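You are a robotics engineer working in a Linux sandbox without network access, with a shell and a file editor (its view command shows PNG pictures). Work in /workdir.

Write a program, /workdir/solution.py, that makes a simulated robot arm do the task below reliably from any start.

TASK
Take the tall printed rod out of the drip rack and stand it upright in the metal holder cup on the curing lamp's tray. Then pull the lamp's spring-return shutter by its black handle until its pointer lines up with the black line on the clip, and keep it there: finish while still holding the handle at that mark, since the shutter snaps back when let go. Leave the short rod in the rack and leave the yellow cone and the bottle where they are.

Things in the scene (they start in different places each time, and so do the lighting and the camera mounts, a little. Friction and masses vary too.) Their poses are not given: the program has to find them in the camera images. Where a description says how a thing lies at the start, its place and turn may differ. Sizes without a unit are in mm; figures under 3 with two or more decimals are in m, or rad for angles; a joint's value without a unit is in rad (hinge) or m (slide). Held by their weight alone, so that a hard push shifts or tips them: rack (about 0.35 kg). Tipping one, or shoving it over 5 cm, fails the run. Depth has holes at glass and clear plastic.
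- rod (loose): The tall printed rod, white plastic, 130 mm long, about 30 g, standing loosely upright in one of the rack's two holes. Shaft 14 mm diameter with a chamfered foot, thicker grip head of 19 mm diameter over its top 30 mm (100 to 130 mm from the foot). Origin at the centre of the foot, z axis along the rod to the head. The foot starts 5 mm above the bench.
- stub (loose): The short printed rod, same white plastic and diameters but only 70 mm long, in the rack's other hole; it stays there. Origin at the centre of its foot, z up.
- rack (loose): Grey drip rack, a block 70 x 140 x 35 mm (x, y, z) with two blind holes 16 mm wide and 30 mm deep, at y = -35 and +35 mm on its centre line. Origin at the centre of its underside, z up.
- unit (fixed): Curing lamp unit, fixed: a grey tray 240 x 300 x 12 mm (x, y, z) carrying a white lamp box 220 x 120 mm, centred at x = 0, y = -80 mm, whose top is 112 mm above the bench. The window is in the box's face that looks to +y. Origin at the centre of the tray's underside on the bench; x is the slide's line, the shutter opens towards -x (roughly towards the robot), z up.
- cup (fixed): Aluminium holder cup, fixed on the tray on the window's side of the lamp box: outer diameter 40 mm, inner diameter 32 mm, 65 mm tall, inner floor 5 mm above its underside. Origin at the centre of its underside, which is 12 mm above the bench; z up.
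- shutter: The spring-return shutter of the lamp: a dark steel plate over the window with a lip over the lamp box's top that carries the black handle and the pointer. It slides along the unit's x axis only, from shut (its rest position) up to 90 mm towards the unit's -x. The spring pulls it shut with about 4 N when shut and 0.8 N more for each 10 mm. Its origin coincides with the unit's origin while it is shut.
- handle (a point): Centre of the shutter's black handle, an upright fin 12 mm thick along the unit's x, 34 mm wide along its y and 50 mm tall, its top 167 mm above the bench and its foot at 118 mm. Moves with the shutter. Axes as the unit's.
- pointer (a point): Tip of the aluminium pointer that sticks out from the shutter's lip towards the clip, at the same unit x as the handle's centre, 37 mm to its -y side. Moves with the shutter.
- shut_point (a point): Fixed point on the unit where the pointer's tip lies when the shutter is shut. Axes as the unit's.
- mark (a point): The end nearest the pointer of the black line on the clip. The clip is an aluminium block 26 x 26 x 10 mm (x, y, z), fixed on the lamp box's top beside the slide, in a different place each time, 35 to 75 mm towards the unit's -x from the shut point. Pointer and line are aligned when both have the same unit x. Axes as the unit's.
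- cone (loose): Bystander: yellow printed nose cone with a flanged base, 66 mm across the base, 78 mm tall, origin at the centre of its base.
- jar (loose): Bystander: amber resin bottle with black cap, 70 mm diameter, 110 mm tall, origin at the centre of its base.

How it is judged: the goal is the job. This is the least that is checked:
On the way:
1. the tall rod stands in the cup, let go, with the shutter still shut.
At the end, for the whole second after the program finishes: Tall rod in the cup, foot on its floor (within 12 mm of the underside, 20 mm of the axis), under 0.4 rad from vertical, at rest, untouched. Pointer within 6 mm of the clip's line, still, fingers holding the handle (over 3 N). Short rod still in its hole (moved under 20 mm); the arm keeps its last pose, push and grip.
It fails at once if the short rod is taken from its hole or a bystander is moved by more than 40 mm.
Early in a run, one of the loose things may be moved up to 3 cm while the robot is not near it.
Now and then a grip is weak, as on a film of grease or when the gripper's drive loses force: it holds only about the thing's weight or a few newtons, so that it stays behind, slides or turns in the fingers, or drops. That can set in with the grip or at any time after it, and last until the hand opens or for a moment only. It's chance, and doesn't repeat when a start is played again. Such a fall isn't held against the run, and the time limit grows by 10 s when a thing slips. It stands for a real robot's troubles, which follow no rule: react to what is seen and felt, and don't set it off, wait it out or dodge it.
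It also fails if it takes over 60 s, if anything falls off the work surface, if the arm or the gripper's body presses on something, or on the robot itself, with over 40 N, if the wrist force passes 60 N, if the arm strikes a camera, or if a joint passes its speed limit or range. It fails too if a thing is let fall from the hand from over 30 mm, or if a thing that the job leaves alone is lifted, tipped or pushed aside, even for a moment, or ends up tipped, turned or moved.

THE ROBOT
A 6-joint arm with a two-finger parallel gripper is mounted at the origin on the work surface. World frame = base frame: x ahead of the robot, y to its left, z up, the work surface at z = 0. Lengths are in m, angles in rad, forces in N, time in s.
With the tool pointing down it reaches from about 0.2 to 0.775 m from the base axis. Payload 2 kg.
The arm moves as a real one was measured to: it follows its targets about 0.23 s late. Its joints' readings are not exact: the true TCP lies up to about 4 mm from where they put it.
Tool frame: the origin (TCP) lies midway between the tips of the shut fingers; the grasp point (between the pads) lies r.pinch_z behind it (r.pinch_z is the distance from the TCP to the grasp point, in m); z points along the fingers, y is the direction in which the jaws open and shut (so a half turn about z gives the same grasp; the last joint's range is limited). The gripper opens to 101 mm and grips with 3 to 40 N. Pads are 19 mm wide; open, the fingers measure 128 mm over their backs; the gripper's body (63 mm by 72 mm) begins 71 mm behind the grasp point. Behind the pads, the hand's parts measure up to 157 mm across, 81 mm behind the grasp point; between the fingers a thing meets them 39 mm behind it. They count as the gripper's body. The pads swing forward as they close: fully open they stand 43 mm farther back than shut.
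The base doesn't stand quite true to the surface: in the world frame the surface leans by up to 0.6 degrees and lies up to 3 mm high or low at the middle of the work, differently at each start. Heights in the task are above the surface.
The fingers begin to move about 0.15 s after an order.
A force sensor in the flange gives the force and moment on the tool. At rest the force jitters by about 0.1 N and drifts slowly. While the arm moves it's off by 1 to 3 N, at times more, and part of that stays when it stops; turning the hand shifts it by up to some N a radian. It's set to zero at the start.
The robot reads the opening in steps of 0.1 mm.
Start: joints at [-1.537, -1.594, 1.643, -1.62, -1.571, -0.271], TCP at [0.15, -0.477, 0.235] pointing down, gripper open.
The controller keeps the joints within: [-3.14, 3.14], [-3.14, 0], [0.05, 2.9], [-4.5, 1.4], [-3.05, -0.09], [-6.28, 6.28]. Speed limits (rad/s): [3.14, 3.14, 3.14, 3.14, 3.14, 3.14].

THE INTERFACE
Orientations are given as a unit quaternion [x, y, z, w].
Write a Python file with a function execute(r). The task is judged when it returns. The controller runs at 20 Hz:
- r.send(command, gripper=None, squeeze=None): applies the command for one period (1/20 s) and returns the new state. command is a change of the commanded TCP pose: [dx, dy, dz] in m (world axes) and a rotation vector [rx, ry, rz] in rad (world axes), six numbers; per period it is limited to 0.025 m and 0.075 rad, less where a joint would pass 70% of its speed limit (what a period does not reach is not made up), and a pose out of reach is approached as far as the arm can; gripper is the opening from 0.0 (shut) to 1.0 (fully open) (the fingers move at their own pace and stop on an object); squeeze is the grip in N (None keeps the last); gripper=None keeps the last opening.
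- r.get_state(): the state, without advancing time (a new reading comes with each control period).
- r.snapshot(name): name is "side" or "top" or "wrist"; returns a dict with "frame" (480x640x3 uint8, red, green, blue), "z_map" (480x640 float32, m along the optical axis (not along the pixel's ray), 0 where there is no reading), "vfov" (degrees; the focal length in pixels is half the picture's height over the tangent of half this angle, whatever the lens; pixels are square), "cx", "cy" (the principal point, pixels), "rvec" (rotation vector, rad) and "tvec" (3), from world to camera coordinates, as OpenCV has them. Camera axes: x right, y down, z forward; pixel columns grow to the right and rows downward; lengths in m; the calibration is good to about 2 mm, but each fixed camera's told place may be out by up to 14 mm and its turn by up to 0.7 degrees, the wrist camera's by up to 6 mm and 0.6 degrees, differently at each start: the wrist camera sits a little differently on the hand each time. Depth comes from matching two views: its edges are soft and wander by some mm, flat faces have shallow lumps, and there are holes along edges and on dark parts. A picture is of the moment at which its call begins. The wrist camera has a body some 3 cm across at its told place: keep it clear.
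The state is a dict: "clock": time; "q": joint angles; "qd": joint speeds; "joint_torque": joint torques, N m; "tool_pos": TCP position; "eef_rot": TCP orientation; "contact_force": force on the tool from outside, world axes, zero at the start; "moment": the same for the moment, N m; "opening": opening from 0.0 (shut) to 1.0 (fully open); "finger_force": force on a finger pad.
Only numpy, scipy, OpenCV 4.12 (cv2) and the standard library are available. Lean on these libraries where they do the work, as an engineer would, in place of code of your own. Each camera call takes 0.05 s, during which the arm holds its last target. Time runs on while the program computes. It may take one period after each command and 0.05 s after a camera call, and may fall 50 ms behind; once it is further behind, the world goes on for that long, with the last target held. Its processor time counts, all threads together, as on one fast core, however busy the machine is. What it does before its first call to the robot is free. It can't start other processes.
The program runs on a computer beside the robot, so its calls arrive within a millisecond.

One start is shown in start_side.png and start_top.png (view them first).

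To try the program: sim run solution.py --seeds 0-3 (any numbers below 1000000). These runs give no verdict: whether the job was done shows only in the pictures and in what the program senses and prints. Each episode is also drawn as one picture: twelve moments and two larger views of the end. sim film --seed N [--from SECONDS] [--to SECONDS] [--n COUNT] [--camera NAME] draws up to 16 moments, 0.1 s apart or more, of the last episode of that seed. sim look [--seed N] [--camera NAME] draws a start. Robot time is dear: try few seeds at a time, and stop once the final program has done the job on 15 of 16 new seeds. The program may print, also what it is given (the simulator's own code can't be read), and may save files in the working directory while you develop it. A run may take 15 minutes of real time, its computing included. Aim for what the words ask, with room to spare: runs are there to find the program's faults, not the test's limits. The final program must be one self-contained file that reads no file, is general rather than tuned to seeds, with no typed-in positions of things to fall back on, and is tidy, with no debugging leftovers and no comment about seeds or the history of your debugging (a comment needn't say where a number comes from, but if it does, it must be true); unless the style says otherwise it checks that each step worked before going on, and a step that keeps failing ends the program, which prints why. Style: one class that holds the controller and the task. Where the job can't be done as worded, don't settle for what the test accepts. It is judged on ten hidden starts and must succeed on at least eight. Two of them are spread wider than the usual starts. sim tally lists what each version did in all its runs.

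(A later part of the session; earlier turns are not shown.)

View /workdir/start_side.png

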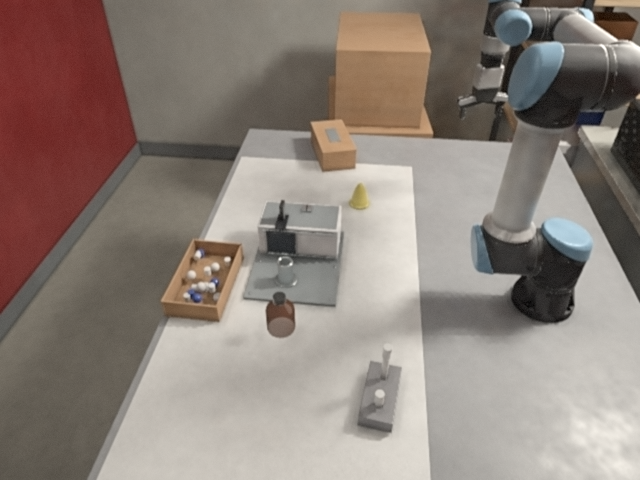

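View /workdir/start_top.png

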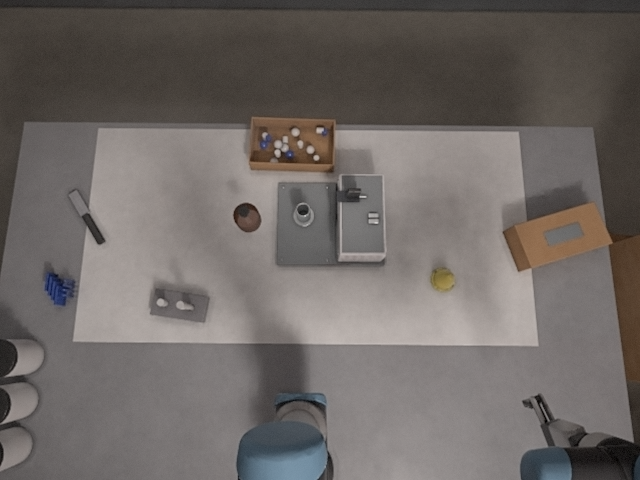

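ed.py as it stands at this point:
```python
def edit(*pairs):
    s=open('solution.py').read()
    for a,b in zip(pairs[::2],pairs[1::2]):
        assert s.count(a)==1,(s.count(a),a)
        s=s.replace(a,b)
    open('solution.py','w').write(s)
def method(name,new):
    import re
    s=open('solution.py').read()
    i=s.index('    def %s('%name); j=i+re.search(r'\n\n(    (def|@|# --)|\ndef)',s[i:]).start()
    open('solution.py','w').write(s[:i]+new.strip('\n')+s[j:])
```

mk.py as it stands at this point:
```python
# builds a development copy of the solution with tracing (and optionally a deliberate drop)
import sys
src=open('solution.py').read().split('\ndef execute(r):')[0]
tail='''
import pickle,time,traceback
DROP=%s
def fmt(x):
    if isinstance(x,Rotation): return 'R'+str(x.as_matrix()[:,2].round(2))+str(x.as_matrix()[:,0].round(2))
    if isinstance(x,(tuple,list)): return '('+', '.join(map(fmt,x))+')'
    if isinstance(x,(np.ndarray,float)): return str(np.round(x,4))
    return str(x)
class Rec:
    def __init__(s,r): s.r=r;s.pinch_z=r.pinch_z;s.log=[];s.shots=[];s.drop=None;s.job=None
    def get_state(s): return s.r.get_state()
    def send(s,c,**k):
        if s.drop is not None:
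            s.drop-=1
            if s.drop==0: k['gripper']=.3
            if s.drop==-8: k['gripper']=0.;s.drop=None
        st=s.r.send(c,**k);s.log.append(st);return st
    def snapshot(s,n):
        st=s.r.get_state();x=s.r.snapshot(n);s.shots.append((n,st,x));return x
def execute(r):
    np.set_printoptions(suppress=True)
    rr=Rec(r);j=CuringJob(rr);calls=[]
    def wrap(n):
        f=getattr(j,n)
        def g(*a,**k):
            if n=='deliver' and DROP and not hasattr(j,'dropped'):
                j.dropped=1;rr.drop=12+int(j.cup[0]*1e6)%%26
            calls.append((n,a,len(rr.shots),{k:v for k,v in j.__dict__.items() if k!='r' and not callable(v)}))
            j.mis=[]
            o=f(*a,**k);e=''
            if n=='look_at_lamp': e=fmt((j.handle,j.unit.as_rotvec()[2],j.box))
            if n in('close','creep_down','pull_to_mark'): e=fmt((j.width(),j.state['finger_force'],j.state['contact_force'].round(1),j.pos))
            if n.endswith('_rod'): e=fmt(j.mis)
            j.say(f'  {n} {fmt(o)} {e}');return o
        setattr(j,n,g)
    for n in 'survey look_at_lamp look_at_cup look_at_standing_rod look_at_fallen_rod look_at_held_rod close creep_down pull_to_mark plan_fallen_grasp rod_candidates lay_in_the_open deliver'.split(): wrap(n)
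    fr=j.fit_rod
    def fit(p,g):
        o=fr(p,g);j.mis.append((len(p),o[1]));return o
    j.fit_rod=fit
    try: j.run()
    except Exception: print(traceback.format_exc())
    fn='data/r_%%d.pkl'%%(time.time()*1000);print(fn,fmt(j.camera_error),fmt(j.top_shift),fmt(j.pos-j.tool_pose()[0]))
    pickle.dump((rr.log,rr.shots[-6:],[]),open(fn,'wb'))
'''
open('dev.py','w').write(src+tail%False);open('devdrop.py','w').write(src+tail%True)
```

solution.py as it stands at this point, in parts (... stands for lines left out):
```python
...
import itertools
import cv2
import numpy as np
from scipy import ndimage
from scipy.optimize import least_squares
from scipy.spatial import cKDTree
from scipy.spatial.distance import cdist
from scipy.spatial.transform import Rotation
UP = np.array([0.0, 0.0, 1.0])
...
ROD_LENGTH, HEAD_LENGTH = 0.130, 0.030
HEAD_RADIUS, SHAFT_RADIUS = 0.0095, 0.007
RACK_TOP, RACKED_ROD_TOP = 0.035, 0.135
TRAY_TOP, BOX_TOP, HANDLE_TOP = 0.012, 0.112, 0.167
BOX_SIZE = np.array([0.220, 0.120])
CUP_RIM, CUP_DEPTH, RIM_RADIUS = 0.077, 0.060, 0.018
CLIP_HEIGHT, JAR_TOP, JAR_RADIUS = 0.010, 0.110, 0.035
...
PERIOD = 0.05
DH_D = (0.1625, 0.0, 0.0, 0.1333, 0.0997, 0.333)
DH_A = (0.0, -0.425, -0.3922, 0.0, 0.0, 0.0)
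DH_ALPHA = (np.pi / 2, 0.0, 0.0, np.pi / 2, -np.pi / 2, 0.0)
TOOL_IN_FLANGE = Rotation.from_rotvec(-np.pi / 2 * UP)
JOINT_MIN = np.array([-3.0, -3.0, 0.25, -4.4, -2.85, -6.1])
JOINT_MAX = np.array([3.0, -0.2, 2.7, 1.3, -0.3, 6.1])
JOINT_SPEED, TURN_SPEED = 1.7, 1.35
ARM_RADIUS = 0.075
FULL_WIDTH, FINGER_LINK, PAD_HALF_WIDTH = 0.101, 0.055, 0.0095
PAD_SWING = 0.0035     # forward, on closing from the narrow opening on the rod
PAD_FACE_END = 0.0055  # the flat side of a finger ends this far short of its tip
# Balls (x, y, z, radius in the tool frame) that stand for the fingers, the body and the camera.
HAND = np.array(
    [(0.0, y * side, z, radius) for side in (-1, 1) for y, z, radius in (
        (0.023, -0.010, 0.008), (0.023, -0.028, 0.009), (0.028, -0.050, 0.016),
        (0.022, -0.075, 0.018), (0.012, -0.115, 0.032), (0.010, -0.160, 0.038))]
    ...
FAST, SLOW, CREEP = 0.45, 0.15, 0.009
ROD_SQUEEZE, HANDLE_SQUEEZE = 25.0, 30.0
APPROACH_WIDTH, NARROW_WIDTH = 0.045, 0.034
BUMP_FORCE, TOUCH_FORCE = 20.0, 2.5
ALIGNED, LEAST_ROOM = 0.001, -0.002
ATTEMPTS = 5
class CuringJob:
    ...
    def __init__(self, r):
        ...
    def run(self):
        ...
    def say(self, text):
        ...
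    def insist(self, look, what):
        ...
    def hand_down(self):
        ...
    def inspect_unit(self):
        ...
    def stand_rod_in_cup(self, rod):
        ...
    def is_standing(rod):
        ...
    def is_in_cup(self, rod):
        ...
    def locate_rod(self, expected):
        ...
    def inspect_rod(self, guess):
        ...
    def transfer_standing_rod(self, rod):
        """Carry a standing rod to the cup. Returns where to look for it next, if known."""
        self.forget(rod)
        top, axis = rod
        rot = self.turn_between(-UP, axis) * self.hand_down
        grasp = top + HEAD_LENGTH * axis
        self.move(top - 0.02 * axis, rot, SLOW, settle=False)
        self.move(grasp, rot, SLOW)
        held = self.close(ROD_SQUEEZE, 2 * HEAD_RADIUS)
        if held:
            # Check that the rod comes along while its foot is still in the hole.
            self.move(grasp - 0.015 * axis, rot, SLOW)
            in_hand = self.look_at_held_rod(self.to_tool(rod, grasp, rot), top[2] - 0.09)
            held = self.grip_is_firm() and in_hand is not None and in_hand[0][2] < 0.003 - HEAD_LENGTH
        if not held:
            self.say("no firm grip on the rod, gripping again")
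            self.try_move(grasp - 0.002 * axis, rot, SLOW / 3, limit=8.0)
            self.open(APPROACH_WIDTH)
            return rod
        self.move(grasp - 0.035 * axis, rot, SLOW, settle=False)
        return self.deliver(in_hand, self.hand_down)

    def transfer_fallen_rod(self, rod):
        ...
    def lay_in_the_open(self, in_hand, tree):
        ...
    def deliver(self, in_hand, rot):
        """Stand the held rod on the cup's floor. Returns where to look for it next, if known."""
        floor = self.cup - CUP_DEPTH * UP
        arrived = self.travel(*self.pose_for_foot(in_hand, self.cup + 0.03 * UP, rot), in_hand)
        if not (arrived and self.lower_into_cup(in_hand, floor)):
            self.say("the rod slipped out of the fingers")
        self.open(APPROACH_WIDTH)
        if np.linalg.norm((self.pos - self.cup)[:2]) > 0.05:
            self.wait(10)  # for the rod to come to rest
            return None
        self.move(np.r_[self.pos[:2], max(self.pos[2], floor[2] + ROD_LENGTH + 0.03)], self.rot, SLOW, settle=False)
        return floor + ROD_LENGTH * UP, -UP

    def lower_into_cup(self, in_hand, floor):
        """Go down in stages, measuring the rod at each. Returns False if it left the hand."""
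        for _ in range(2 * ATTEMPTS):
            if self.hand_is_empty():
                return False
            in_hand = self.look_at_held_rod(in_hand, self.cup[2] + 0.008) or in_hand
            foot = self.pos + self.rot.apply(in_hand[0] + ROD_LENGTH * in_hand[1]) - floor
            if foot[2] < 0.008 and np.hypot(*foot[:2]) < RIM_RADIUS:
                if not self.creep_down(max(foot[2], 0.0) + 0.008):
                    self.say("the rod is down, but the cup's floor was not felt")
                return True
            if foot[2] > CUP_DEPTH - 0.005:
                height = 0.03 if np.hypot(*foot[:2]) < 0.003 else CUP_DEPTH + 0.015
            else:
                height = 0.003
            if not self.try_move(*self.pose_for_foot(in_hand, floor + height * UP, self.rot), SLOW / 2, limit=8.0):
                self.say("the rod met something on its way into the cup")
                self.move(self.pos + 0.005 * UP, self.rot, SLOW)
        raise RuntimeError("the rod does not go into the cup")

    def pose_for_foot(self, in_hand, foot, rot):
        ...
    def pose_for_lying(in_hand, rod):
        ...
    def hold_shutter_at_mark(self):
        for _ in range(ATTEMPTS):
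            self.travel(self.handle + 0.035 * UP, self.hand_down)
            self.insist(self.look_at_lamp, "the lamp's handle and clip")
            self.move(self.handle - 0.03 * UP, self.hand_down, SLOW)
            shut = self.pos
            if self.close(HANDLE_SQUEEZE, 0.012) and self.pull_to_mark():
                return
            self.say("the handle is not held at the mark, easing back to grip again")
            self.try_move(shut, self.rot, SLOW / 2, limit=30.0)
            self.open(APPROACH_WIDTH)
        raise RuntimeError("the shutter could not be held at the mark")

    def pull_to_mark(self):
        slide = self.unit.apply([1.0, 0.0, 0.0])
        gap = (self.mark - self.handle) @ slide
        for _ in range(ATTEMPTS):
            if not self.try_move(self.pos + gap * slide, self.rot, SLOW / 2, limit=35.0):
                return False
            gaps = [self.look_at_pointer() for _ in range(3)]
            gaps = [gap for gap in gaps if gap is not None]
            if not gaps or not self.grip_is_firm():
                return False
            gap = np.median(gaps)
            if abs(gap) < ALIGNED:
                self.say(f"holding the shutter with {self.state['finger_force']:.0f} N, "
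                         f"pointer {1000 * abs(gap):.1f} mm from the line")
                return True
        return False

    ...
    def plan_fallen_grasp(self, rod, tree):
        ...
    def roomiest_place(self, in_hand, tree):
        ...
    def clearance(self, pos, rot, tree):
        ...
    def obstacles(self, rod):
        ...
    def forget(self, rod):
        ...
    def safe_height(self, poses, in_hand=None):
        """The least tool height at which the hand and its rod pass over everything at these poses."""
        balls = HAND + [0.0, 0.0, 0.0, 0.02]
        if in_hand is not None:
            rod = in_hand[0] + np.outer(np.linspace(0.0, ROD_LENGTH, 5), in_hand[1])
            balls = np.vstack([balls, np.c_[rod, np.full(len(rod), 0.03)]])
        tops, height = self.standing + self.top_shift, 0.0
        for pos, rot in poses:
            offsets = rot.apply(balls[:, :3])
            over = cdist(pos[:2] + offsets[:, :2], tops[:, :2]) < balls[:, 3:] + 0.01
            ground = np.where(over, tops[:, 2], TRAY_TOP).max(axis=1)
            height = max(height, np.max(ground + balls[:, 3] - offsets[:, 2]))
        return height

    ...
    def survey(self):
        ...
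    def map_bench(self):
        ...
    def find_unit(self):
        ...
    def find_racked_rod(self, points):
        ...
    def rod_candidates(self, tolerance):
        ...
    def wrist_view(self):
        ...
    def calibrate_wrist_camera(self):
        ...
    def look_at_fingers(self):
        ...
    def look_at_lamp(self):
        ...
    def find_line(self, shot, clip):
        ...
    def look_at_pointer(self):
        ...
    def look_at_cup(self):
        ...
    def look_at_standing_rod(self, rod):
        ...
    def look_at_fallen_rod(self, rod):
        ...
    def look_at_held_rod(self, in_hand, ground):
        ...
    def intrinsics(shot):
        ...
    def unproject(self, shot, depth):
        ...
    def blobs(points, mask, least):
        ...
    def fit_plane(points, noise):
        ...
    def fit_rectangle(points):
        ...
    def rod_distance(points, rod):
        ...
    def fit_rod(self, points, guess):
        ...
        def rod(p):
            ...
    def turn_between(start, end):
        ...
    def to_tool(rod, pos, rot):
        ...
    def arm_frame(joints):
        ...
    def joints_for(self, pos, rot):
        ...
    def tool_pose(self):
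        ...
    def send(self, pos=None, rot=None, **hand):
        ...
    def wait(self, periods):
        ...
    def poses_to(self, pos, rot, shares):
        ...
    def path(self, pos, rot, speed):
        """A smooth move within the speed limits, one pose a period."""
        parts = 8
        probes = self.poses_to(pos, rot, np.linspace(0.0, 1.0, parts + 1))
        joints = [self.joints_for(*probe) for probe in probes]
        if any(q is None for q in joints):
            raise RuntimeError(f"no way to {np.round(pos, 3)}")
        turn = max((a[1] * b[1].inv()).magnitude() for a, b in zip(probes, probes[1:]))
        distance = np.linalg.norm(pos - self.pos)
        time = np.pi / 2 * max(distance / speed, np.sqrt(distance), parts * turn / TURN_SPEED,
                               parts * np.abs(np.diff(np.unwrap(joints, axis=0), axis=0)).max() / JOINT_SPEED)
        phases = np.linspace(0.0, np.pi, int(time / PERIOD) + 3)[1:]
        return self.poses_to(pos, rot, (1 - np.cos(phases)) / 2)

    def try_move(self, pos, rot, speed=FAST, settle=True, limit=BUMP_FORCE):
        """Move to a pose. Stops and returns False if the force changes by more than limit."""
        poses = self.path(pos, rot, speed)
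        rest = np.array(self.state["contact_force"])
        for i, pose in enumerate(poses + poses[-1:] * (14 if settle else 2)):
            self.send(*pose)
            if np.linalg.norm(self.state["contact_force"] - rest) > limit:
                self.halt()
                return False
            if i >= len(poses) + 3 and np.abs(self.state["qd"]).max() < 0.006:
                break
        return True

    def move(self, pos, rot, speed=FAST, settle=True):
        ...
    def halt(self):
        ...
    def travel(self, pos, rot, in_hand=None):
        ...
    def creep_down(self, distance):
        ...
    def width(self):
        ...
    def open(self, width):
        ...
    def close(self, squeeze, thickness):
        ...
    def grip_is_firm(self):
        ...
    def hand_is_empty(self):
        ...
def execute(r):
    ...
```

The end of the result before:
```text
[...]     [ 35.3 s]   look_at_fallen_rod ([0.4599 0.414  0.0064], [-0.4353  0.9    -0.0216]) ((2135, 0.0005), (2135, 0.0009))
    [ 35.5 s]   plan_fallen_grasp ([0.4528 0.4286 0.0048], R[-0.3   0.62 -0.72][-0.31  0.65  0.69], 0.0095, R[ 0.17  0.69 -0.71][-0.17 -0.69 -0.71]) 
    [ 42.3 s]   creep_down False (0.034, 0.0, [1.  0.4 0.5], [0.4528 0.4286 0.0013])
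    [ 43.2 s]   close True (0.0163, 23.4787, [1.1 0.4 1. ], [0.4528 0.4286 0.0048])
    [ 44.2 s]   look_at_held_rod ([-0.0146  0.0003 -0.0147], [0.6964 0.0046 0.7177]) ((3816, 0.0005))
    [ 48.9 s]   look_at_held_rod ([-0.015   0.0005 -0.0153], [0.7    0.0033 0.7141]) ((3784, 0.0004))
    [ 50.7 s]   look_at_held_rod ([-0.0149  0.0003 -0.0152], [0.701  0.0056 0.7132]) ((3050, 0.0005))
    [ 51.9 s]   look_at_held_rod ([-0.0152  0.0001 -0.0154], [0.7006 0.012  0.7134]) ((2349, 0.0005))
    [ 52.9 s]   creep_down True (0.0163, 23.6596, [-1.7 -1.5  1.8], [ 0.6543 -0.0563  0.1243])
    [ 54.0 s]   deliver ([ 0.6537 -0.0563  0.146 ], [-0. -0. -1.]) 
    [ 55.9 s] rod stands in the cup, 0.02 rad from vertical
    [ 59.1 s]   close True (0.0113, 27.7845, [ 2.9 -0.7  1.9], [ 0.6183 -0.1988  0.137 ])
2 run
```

```bash
cd /workdir; python3 - <<'E'
from ed import *
edit('''        time = np.pi / 2 * max(distance / speed, np.sqrt(distance), parts * turn / TURN_SPEED,
                               parts * np.abs(np.diff(np.unwrap(joints, axis=0), axis=0)).max() / JOINT_SPEED)
        phases = np.linspace(0.0, np.pi, int(time / PERIOD) + 3)[1:]
        return self.poses_to(pos, rot, (1 - np.cos(phases)) / 2)
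''','''        time = max(distance / speed, np.sqrt(distance), parts * turn / TURN_SPEED,
                   parts * np.abs(np.diff(np.unwrap(joints, axis=0), axis=0)).max() / JOINT_SPEED)
        ramp = np.sin(np.linspace(0.0, np.pi, int(min(0.7 * time, RAMP_TIME) / PERIOD) + 4)[1:-1])
        steps = np.convolve(np.ones(int(time / PERIOD) + 1), ramp)
        return self.poses_to(pos, rot, np.cumsum(steps) / steps.sum())
''',
'JOINT_SPEED, TURN_SPEED = 1.7, 1.35','JOINT_SPEED, TURN_SPEED, RAMP_TIME = 1.7, 1.35, 0.5',
'''settle=True, limit=BUMP_FORCE):
        """Move to a pose. Stops and returns False if the force changes by more than limit."""''',
'''settle=True, limit=BUMP_FORCE, gripping=False):
        """Move to a pose. Stops and returns False if the force changes by over limit or the grip fails."""''',
'''- rest) > limit:''','''- rest) > limit or (gripping and not self.grip_is_firm()):''',
'SLOW / 2, limit=35.0):','SLOW / 2, limit=35.0, gripping=True):',
'''            self.try_move(shut, self.rot, SLOW / 2, limit=30.0)
            self.open''','''            if self.hand_is_empty():
                self.move(self.pos + 0.05 * UP, self.rot, SLOW)
            else:
                self.try_move(shut, self.rot, SLOW / 3, limit=25.0)
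            self.open''',
'< balls[:, 3:] + 0.01','< balls[:, 3:] + 0.02')
E
python3 mk.py
python3 - <<'E'
s=open('/workdir/dev.py').read()
a='''        self.open(APPROACH_WIDTH)
        if np.linalg.norm((self.pos - self.cup)'''
assert a in s
s=s.replace(a,'''        ang=(int(self.cup[0]*1e6)%4)*np.pi/2+.2;print('lean',ang);T=Rotation.from_rotvec(.14*np.array([np.cos(ang),np.sin(ang),0]))
        self.move(floor+T.apply(self.pos-floor)+.004*UP-.004*np.array([np.sin(ang),-np.cos(ang),0]),T*self.rot,SLOW)
'''+a)
s=s.replace("        st=s.r.send(c,**k)","""        if getattr(s,'weak',0):
            s.weak-=1
            if s.weak==0: k['squeeze']=3.
        st=s.r.send(c,**k)""").replace("            calls.append(","            if n=='pull_to_mark' and not hasattr(rr,'weak'): rr.weak=14\n            calls.append(")
open('/workdir/devlean.py','w').write(s)
E
sim run devlean.py --seeds 12-15 | cut -c1-200 | grep -v 'look_at_lamp\|look_at_cup\|survey\|drawn\|data/\|held_rod'
```

```text
seed 12: ran (32.25 s)
  peaks (forces smoothed over 0.04 s; joint_speed as a share of its limit): {'wrist_N': 11.16, 'joint_speed': 0.4}
  printed:
    [  6.4 s]   look_at_standing_rod ([0.4038 0.1587 0.1375], [ 0.0068 -0.001  -1.    ]) ((858, 0.0004))
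    [  6.5 s]   look_at_standing_rod ([0.4038 0.1586 0.1374], [ 0.0076  0.0037 -1.    ]) ((868, 0.0004))
    [  8.8 s]   close True (0.0172, 21.9793, [-1.4  0.8  4.5], [0.404  0.1587 0.1074])
    [ 16.4 s]   creep_down True (0.0172, 22.2015, [-1.3  0.7  3.1], [0.7068 0.0981 0.1209])
    lean 4.91238898038469
    [ 18.6 s]   deliver ([0.7069 0.0981 0.1504], [-0. -0. -1.]) 
    [ 19.6 s]   look_at_standing_rod ([0.681  0.0879 0.1456], [ 0.2298  0.0482 -0.9721]) ((805, 0.0006))
    [ 19.8 s]   look_at_standing_rod ([0.6817 0.0881 0.1459], [ 0.2165  0.0439 -0.9753]) ((771, 0.0007))
    [ 19.8 s] rod stands in the cup, 0.22 rad from vertical
    [ 22.9 s]   close True (0.0113, 26.7653, [-5.9  1.1  4.2], [ 0.6849 -0.0528  0.1417])
    [ 23.9 s]   pull_to_mark False (0.0119, 4.6717, [ 4.6  0.5 -0.7], [ 0.6701 -0.0503  0.1418])
    [ 23.9 s] the handle is not held at the mark, easing back to grip again
    [ 28.4 s]   close True (0.0113, 27.1142, [-5.2  1.1  3.8], [ 0.6847 -0.053   0.1417])
    [ 30.9 s] holding the shutter with 27 N, pointer 0.0 mm from the line
    [ 30.9 s]   pull_to_mark True (0.0113, 26.5432, [ 8.5 -3.2 -5.2], [ 0.6232 -0.0427  0.1417])
seed 13: ran (31.45 s)
  peaks (forces smoothed over 0.04 s; joint_speed as a share of its limit): {'wrist_N': 11.5, 'joint_speed': 0.42}
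  printed:
    [  6.1 s]   look_at_standing_rod ([0.4292 0.3782 0.1396], [ 0.0099 -0.0018 -0.9999]) ((915, 0.0004))
    [  6.2 s]   look_at_standing_rod ([0.4291 0.3784 0.1398], [ 0.0045 -0.0049 -1.    ]) ((900, 0.0004))
    [  8.4 s]   close True (0.0172, 22.0889, [0.2 1.  3.5], [0.4292 0.3782 0.1098])
    [ 16.1 s]   creep_down True (0.0172, 22.1099, [0.1 1.3 3. ], [0.558  0.0614 0.1205])
    lean 1.7707963267948965
    [ 18.2 s]   deliver ([0.5577 0.0615 0.1496], [-0. -0. -1.]) 
    [ 19.2 s]   look_at_standing_rod ([0.5846 0.0754 0.1448], [-0.2643 -0.1328 -0.9553]) ((1002, 0.0006))
    [ 19.4 s]   look_at_standing_rod ([0.5847 0.0754 0.1446], [-0.2759 -0.128  -0.9526]) ((1037, 0.0005))
    [ 19.4 s] rod stands in the cup, 0.31 rad from vertical
    [ 22.6 s]   close True (0.0113, 27.3205, [4.3 0.6 1.1], [ 0.5417 -0.0938  0.1402])
    [ 23.6 s]   pull_to_mark False (0.0119, 4.8282, [5.1 0.7 0. ], [ 0.5265 -0.092   0.1404])
    [ 23.6 s] the handle is not held at the mark, easing back to grip again
    [ 28.1 s]   close True (0.0113, 27.3183, [4.5 0.8 1.4], [ 0.5418 -0.0934  0.1401])
    [ 30.1 s] holding the shutter with 27 N, pointer 0.6 mm from the line
    [ 30.1 s]   pull_to_mark True (0.0113, 27.3685, [10.9 -4.   3.6], [ 0.4702 -0.0844  0.1401])
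seed 14: ran (32.0 s)
  peaks (forces smoothed over 0.04 s; joint_speed as a share of its limit): {'wrist_N': 9.6, 'joint_speed': 0.31}
  printed:
    [  6.3 s]   look_at_standing_rod ([0.4082 0.2663 0.1357], [ 0.008  -0.0055 -1.    ]) ((921, 0.0004))
    [  6.5 s]   look_at_standing_rod ([0.4086 0.2667 0.1356], [ 0.0002 -0.0151 -0.9999]) ((912, 0.0004))
    [  8.8 s]   close True (0.0172, 22.1038, [-0.5  0.4  3.8], [0.4086 0.2662 0.1056])
    [ 16.3 s]   creep_down True (0.0172, 22.2174, [-1.1  0.1  3.5], [0.6279 0.0232 0.1193])
    lean 4.91238898038469
    [ 18.4 s]   deliver ([0.628  0.0236 0.1486], [-0. -0. -1.]) 
    [ 19.5 s]   look_at_standing_rod ([0.605  0.018  0.1467], [ 0.183   0.0001 -0.9831]) ((844, 0.0006))
    [ 19.6 s]   look_at_standing_rod ([0.6055 0.0178 0.1468], [ 0.1825  0.0125 -0.9831]) ((874, 0.0006))
    [ 19.6 s] rod stands in the cup, 0.18 rad from vertical
    [ 22.9 s]   close True (0.0113, 27.0102, [-7.5  0.5  4.9], [ 0.69   -0.1121  0.1399])
    [ 23.9 s]   pull_to_mark False (0.0119, 4.763, [ 4.5  1.1 -0.6], [ 0.6739 -0.115   0.1399])
    [ 23.9 s] the handle is not held at the mark, easing back to grip again
    [ 28.4 s]   close True (0.0113, 27.3071, [-5.   0.2  3.7], [ 0.6897 -0.1122  0.1398])
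    [ 30.7 s] holding the shutter with 27 N, pointer 0.1 mm from the line
    [ 30.7 s]   pull_to_mark True (0.0113, 26.689, [ 9.1 -1.4 -2.9], [ 0.6395 -0.1211  0.1398])
seed 15: ran (32.1 s)
  peaks (forces smoothed over 0.04 s; joint_speed as a share of its limit): {'wrist_N': 9.26, 'joint_speed': 0.41}
  printed:
    [  6.4 s]   look_at_standing_rod ([0.4679 0.3896 0.1381], [ 0.0167  0.0141 -0.9998]) ((922, 0.0004))
    [  6.5 s]   look_at_standing_rod ([0.4679 0.3896 0.1381], [ 0.0156  0.0141 -0.9998]) ((894, 0.0004))
    [  8.8 s]   close True (0.0173, 21.4944, [ 0.2 -0.7  3.7], [0.4684 0.39   0.1081])
    [ 16.4 s]   creep_down True (0.0172, 22.3343, [-0.  -0.3  3.5], [0.6417 0.0004 0.1175])
    lean 4.91238898038469
    [ 18.6 s]   deliver ([ 0.6416 -0.0007  0.1469], [-0. -0. -1.]) 
    [ 19.7 s]   look_at_standing_rod ([ 0.6146 -0.0085  0.1424], [ 0.2374  0.0219 -0.9712]) ((750, 0.0006))
    [ 19.9 s]   look_at_standing_rod ([ 0.6149 -0.0082  0.1424], [ 0.2355  0.0196 -0.9717]) ((766, 0.0006))
    [ 19.9 s] rod stands in the cup, 0.24 rad from vertical
    [ 23.1 s]   close True (0.0113, 26.8153, [-2.5  0.3  3.7], [ 0.6425 -0.1626  0.1363])
    [ 24.1 s]   pull_to_mark False (0.0119, 4.8032, [ 5.5 -1.2 -0.8], [ 0.6258 -0.1587  0.1364])
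    [ 24.1 s] the handle is not held at the mark, easing back to grip again
    [ 28.6 s]   close True (0.0113, 26.8104, [-2.7  0.4  3.9], [ 0.6425 -0.1625  0.1363])
    [ 30.8 s] holding the shutter with 26 N, pointer 0.2 mm from the line
    [ 30.8 s]   pull_to_mark True (0.0113, 26.2136, [ 8.4 -5.2 -1.3], [ 0.5909 -0.1502  0.1363])
4 run
```

```bash
cd /workdir; sed -n 1,290p solution.py; awk 'length>120{print FILENAME": "FNR}' solution.py; python3 -m pyflakes solution.py 2>&1 | head -3; sim run solution.py --seeds 100-107
```

```text
"""Stand the tall rod in the curing lamp's cup, then hold the shutter at the clip's line.

The top camera gives the rough layout. The wrist camera, calibrated on the
fingers it sees, gives the fine positions and checks every step. Lengths are in
m, and a rod is a pair (centre of the head's end face, unit vector to the foot).
"""
import itertools

import cv2
import numpy as np
from scipy import ndimage
from scipy.optimize import least_squares
from scipy.spatial import cKDTree
from scipy.spatial.distance import cdist
from scipy.spatial.transform import Rotation

UP = np.array([0.0, 0.0, 1.0])

# The things.
ROD_LENGTH, HEAD_LENGTH = 0.130, 0.030
HEAD_RADIUS, SHAFT_RADIUS = 0.0095, 0.007
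RACK_TOP, RACKED_ROD_TOP = 0.035, 0.135
TRAY_TOP, BOX_TOP, HANDLE_TOP = 0.012, 0.112, 0.167
BOX_SIZE = np.array([0.220, 0.120])
CUP_RIM, CUP_DEPTH, RIM_RADIUS = 0.077, 0.060, 0.018
CLIP_HEIGHT, JAR_TOP, JAR_RADIUS = 0.010, 0.110, 0.035

# The robot.
PERIOD = 0.05
DH_D = (0.1625, 0.0, 0.0, 0.1333, 0.0997, 0.333)
DH_A = (0.0, -0.425, -0.3922, 0.0, 0.0, 0.0)
DH_ALPHA = (np.pi / 2, 0.0, 0.0, np.pi / 2, -np.pi / 2, 0.0)
TOOL_IN_FLANGE = Rotation.from_rotvec(-np.pi / 2 * UP)
JOINT_MIN = np.array([-3.0, -3.0, 0.25, -4.4, -2.85, -6.1])
JOINT_MAX = np.array([3.0, -0.2, 2.7, 1.3, -0.3, 6.1])
JOINT_SPEED, TURN_SPEED, RAMP_TIME = 1.7, 1.35, 0.5
ARM_RADIUS = 0.075
FULL_WIDTH, FINGER_LINK, PAD_HALF_WIDTH = 0.101, 0.055, 0.0095
PAD_SWING = 0.0035     # forward, on closing from the narrow opening on the rod
PAD_FACE_END = 0.0055  # the flat side of a finger ends this far short of its tip
# Balls (x, y, z, radius in the tool frame) that stand for the fingers, the body and the camera.
HAND = np.array(
    [(0.0, y * side, z, radius) for side in (-1, 1) for y, z, radius in (
        (0.023, -0.010, 0.008), (0.023, -0.028, 0.009), (0.028, -0.050, 0.016),
        (0.022, -0.075, 0.018), (0.012, -0.115, 0.032), (0.010, -0.160, 0.038))]
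    + [(0.0, 0.0, -0.22, 0.05), (0.098, 0.016, -0.175, 0.03)])

# How the job is done.
FAST, SLOW, CREEP = 0.45, 0.15, 0.009
ROD_SQUEEZE, HANDLE_SQUEEZE = 25.0, 30.0
APPROACH_WIDTH, NARROW_WIDTH = 0.045, 0.034
BUMP_FORCE, TOUCH_FORCE = 20.0, 2.5
ALIGNED, LEAST_ROOM = 0.001, -0.002
ATTEMPTS = 5


class CuringJob:
    """Controller, perception and task sequence."""

    def __init__(self, r):
        self.r = r
        self.state = r.get_state()
        self.pos, self.rot = self.tool_pose()  # the commanded pose
        self.home = self.pos, self.rot
        self.grip = None                       # (width, force) of the present grip
        self.camera_error = np.zeros(3)        # of the wrist camera, in the tool frame
        self.top_shift = np.zeros(3)           # from the top camera's map to the world
        self.scene = None                      # the top camera's first map
        self.standing = None                   # tops of what stands on the bench, in its last map
        self.unit = None                       # the unit's orientation
        self.box = self.handle = self.cup = None  # centres of their tops
        self.mark = None

    # ------------------------------------------------------------------ task

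    def run(self):
        try:
            self.calibrate_wrist_camera()
            rod = self.survey()
            self.inspect_unit()
            self.stand_rod_in_cup((rod[0] + self.top_shift, rod[1]))
            self.hold_shutter_at_mark()
        except RuntimeError as why:
            self.say(f"giving up: {why}")

    def say(self, text):
        print(f"[{self.r.get_state()['clock']:5.1f} s] {text}")

    def insist(self, look, what):
        """Repeat a look until it finds something."""
        for _ in range(ATTEMPTS):
            found = look()
            if found is not None:
                return found
        raise RuntimeError(f"cannot find {what}")

    @property
    def hand_down(self):
        """Hand pointing down, jaws along the slide, camera on the clip's side."""
        return self.unit * Rotation.from_matrix([[0, -1, 0], [-1, 0, 0], [0, 0, -1]])

    def inspect_unit(self):
        """Measure the unit from close by and tie the top camera's map to it."""
        rough = self.handle
        self.send(gripper=APPROACH_WIDTH / FULL_WIDTH)
        self.move(rough + 0.06 * UP, self.hand_down)
        self.insist(self.look_at_lamp, "the lamp's handle and clip")
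        self.top_shift = self.handle - rough
        self.cup = self.cup + self.top_shift
        self.move(self.cup + 0.13 * UP, self.hand_down)
        self.cup = self.insist(self.look_at_cup, "the cup")

    def stand_rod_in_cup(self, rod):
        for _ in range(ATTEMPTS):
            rod = self.locate_rod(rod)
            if self.is_in_cup(rod):
                self.say(f"rod stands in the cup, {np.arccos(-rod[1][2]):.2f} rad from vertical")
                return
            if self.is_standing(rod):
                rod = self.transfer_standing_rod(rod)
            else:
                rod = self.transfer_fallen_rod(rod)
        raise RuntimeError("the rod could not be stood in the cup")

    @staticmethod
    def is_standing(rod):
        return rod[1][2] < -np.cos(0.45)

    def is_in_cup(self, rod):
        foot = rod[0] + ROD_LENGTH * rod[1] - (self.cup - CUP_DEPTH * UP)
        return self.is_standing(rod) and np.hypot(*foot[:2]) < 0.022 and abs(foot[2]) < 0.008

    def locate_rod(self, expected):
        """Look where the rod should be, failing that all over the bench."""
        rod = None if expected is None else self.inspect_rod(expected)
        if rod is not None:
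            return rod
        self.say("searching the bench for the rod")
        for attempt in range(ATTEMPTS):
            if attempt:
                self.travel(*self.home)
            # While the arm may hide part of the bench, only a good match is followed up.
            for guess in self.rod_candidates(0.12 if attempt else 0.05)[:2]:
                rod = self.inspect_rod(guess)
                if rod is not None:
                    return rod
        raise RuntimeError("the rod is lost")

    def inspect_rod(self, guess):
        """Bring the wrist camera over a guess. Returns the rod once it is still, or None."""
        if self.is_standing(guess):
            look, spot = self.look_at_standing_rod, guess[0] + 0.055 * UP
        else:
            look = self.look_at_fallen_rod
            spot = guess[0] + ROD_LENGTH / 2 * guess[1] + self.hand_down.apply([-0.02, 0.0, -0.16])
        reach = np.hypot(*spot[:2])
        spot[:2] *= np.clip(reach, 0.3, 0.76) / reach
        spot[2] = max(spot[2], self.safe_height([(spot, self.hand_down)]))
        self.travel(spot, self.hand_down)
        rod, misses = None, 0
        for _ in range(25):
            before, rod = rod, look(guess)
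            if rod is None:
                misses += 1
                if misses == 3:
                    break
            elif before is not None and np.linalg.norm(rod[0] - before[0]) < 0.0012:
                return rod
            guess = rod or guess
            self.wait(2)
        return None

    def transfer_standing_rod(self, rod):
        """Carry a standing rod to the cup. Returns where to look for it next, if known."""
        self.forget(rod)
        top, axis = rod
        rot = self.turn_between(-UP, axis) * self.hand_down
        grasp = top + HEAD_LENGTH * axis
        self.move(top - 0.02 * axis, rot, SLOW, settle=False)
        self.move(grasp, rot, SLOW)
        held = self.close(ROD_SQUEEZE, 2 * HEAD_RADIUS)
        if held:
            # Check that the rod comes along while its foot is still in the hole.
            self.move(grasp - 0.015 * axis, rot, SLOW)
            in_hand = self.look_at_held_rod(self.to_tool(rod, grasp, rot), top[2] - 0.09)
            held = self.grip_is_firm() and in_hand is not None and in_hand[0][2] < 0.003 - HEAD_LENGTH
        if not held:
            self.say("no firm grip on the rod, gripping again")
            self.try_move(grasp - 0.002 * axis, rot, SLOW / 3, limit=8.0)
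            self.open(APPROACH_WIDTH)
            return rod
        self.move(grasp - 0.035 * axis, rot, SLOW, settle=False)
        return self.deliver(in_hand, self.hand_down)

    def transfer_fallen_rod(self, rod):
        """Grip a lying rod with the hand aslant, so that it can be turned upright.

        Where there is no room for such a grip, the rod is first laid in the open.
        """
        tree = self.obstacles(rod)
        grasp, rot, radius, rot_at_cup = self.plan_fallen_grasp(rod, tree)
        self.send(gripper=NARROW_WIDTH / FULL_WIDTH)
        self.travel(grasp + 0.035 * UP, rot)
        # The pads swing forward as they close, so feel for that much room below them.
        if self.try_move(grasp + 0.012 * UP, rot, SLOW / 2, limit=8.0):
            self.creep_down(0.012 + PAD_SWING)
        self.move(self.pos + PAD_SWING * UP, rot, SLOW)
        grasp = self.pos
        if self.close(ROD_SQUEEZE, 2 * radius):
            self.move(grasp + 0.025 * UP, rot, SLOW)
            in_hand = self.look_at_held_rod(self.to_tool(rod, grasp, rot), grasp[2] + 0.008)
            if self.grip_is_firm() and in_hand is not None:
                return self.lay_in_the_open(in_hand, tree) if rot_at_cup is None else self.deliver(in_hand, rot_at_cup)
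            self.try_move(grasp + 0.003 * UP, rot, SLOW / 3, limit=8.0)
        self.say("no firm grip on the fallen rod")
        self.open(NARROW_WIDTH)
        return rod

    def lay_in_the_open(self, in_hand, tree):
        """Lay the held rod on a free part of the bench, foot away from the robot. Returns it."""
        self.say("laying the rod in the open for a better grip")
        bare = self.scene[np.abs(self.scene[..., 2]) < 0.003][::25] + self.top_shift
        bare = bare[np.abs(np.hypot(bare[:, 0], bare[:, 1]) - 0.54) < 0.1]
        raised = ndimage.median_filter(np.nan_to_num(self.scene[..., 2]), 5) > 0.007
        low = cKDTree(self.scene[raised & np.isfinite(self.scene[..., 2])] + self.top_shift)
        room = np.minimum(tree.query(bare)[0], low.query(bare)[0])
        spot = bare[np.argmax(np.minimum(room, 0.12) - 0.05 * np.linalg.norm(bare - self.pos, axis=1))]
        best, least_turn = None, np.inf
        for heading in np.arctan2(spot[1], spot[0]) + np.array([-1.2, -0.8, 0.8, 1.2]):
            axis = np.array([np.cos(heading), np.sin(heading), 0.0])
            rod = spot + (HEAD_RADIUS + 0.008) * UP - ROD_LENGTH / 2 * axis, axis
            pos, rot = self.pose_for_lying(in_hand, rod)
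            turn = (rot * self.rot.inv()).magnitude()
            if turn < least_turn and self.clearance(pos, rot, tree) > 0:
                best, least_turn = (pos, rot, rod), turn
        if best is None:
            raise RuntimeError("no free place to lay the rod")
        pos, rot, rod = best
        if self.travel(pos, rot, in_hand):
            self.creep_down(0.018)
        self.open(NARROW_WIDTH)
        return rod

    def deliver(self, in_hand, rot):
        """Stand the held rod on the cup's floor. Returns where to look for it next, if known."""
        floor = self.cup - CUP_DEPTH * UP
        arrived = self.travel(*self.pose_for_foot(in_hand, self.cup + 0.03 * UP, rot), in_hand)
        if not (arrived and self.lower_into_cup(in_hand, floor)):
            self.say("the rod slipped out of the fingers")
        self.open(APPROACH_WIDTH)
        if np.linalg.norm((self.pos - self.cup)[:2]) > 0.05:
            self.wait(10)  # for the rod to come to rest
            return None
        self.move(np.r_[self.pos[:2], max(self.pos[2], floor[2] + ROD_LENGTH + 0.03)], self.rot, SLOW, settle=False)
        return floor + ROD_LENGTH * UP, -UP

    def lower_into_cup(self, in_hand, floor):
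        """Go down in stages, measuring the rod at each. Returns False if it left the hand."""
        for _ in range(2 * ATTEMPTS):
            if self.hand_is_empty():
                return False
            in_hand = self.look_at_held_rod(in_hand, self.cup[2] + 0.008) or in_hand
            foot = self.pos + self.rot.apply(in_hand[0] + ROD_LENGTH * in_hand[1]) - floor
            if foot[2] < 0.008 and np.hypot(*foot[:2]) < RIM_RADIUS:
                if not self.creep_down(max(foot[2], 0.0) + 0.008):
                    self.say("the rod is down, but the cup's floor was not felt")
                return True
            if foot[2] > CUP_DEPTH - 0.005:
                height = 0.03 if np.hypot(*foot[:2]) < 0.003 else CUP_DEPTH + 0.015
            else:
                height = 0.003
            if not self.try_move(*self.pose_for_foot(in_hand, floor + height * UP, self.rot), SLOW / 2, limit=8.0):
                self.say("the rod met something on its way into the cup")
                self.move(self.pos + 0.005 * UP, self.rot, SLOW)
        raise RuntimeError("the rod does not go into the cup")

    def pose_for_foot(self, in_hand, foot, rot):
        """The tool pose nearest to rot that holds the rod upright on the given point."""
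        top, axis = in_hand
        rot = self.turn_between(rot.apply(axis), -UP) * rot
        return foot - rot.apply(top + ROD_LENGTH * axis), rot

    @staticmethod
    def pose_for_lying(in_hand, rod):
        """The tool pose, jaws level, at which the held rod lies as given."""
        jaws = np.sign(in_hand[1][0]) * np.cross(rod[1], UP)
        rot = Rotation.align_vectors([rod[1], jaws], [in_hand[1], [0, 1, 0]])[0]
        return rod[0] - rot.apply(in_hand[0]), rot

    def hold_shutter_at_mark(self):
seed 100: ran (25.15 s)
  peaks (forces smoothed over 0.04 s; joint_speed as a share of its limit): {'wrist_N': 7.48, 'joint_speed': 0.41}
  printed:
    [ 19.2 s] rod stands in the cup, 0.00 rad from vertical
    [ 23.9 s] holding the shutter with 27 N, pointer 0.4 mm from the line
seed 101: ran (25.5 s)
  peaks (forces smoothed over 0.04 s; joint_speed as a share of its limit): {'wrist_N': 12.57, 'joint_speed': 0.36}
  printed:
    [ 18.6 s] rod stands in the cup, 0.02 rad from vertical
    [ 24.2 s] holding the shutter with 26 N, pointer 0.0 mm from the line
seed 102: ran (39.65 s, 0.05 s of it while the program computed)
  peaks (forces smoothed over 0.04 s; joint_speed as a share of its limit): {'wrist_N': 10.56, 'joint_speed': 0.41}
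  printed:
    [  9.2 s] no firm grip on the rod, gripping again
    [ 21.9 s] the rod met something on its way into the cup
    [ 33.5 s] rod stands in the cup, 0.02 rad from vertical
    [ 38.4 s] holding the shutter with 27 N, pointer 0.6 mm from the line
seed 103: ran (24.8 s)
  peaks (forces smoothed over 0.04 s; joint_speed as a share of its limit): {'wrist_N': 9.17, 'joint_speed': 0.32}
  printed:
    [ 18.2 s] rod stands in the cup, 0.00 rad from vertical
    [ 23.5 s] holding the shutter with 27 N, pointer 0.1 mm from the line
seed 104: ran (25.0 s)
  peaks (forces smoothed over 0.04 s; joint_speed as a share of its limit): {'wrist_N': 10.24, 'joint_speed': 0.4}
  printed:
    [ 18.6 s] rod stands in the cup, 0.01 rad from vertical
    [ 23.7 s] holding the shutter with 27 N, pointer 0.4 mm from the line
seed 105: ran (24.85 s)
  peaks (forces smoothed over 0.04 s; joint_speed as a share of its limit): {'wrist_N': 9.44, 'joint_speed': 0.38}
  printed:
    [ 17.9 s] rod stands in the cup, 0.00 rad from vertical
    [ 23.6 s] holding the shutter with 26 N, pointer 0.3 mm from the line
seed 106: ran (25.25 s)
  peaks (forces smoothed over 0.04 s; joint_speed as a share of its limit): {'wrist_N': 10.33, 'joint_speed': 0.36}
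  printed:
    [ 18.7 s] rod stands in the cup, 0.02 rad from vertical
    [ 23.9 s] holding the shutter with 26 N, pointer 0.1 mm from the line
seed 107: ran (25.45 s)
  peaks (forces smoothed over 0.04 s; joint_speed as a share of its limit): {'wrist_N': 9.57, 'joint_speed': 0.33}
  printed:
    [ 18.4 s] rod stands in the cup, 0.01 rad from vertical
    [ 24.1 s] holding the shutter with 26 N, pointer 0.1 mm from the line
seed 100 drawn, picture: /workdir/pics/film_40_100.png
seed 101 drawn, picture: /workdir/pics/film_40_101.png
seed 102 drawn, picture: /workdir/pics/film_40_102.png
seed 103 drawn, picture: /workdir/pics/film_40_103.png
seed 104 drawn, picture: /workdir/pics/film_40_104.png
seed 105 drawn, picture: /workdir/pics/film_40_105.png
seed 106 drawn, picture: /workdir/pics/film_40_106.png
seed 107 drawn, picture: /workdir/pics/film_40_107.png
8 run
```

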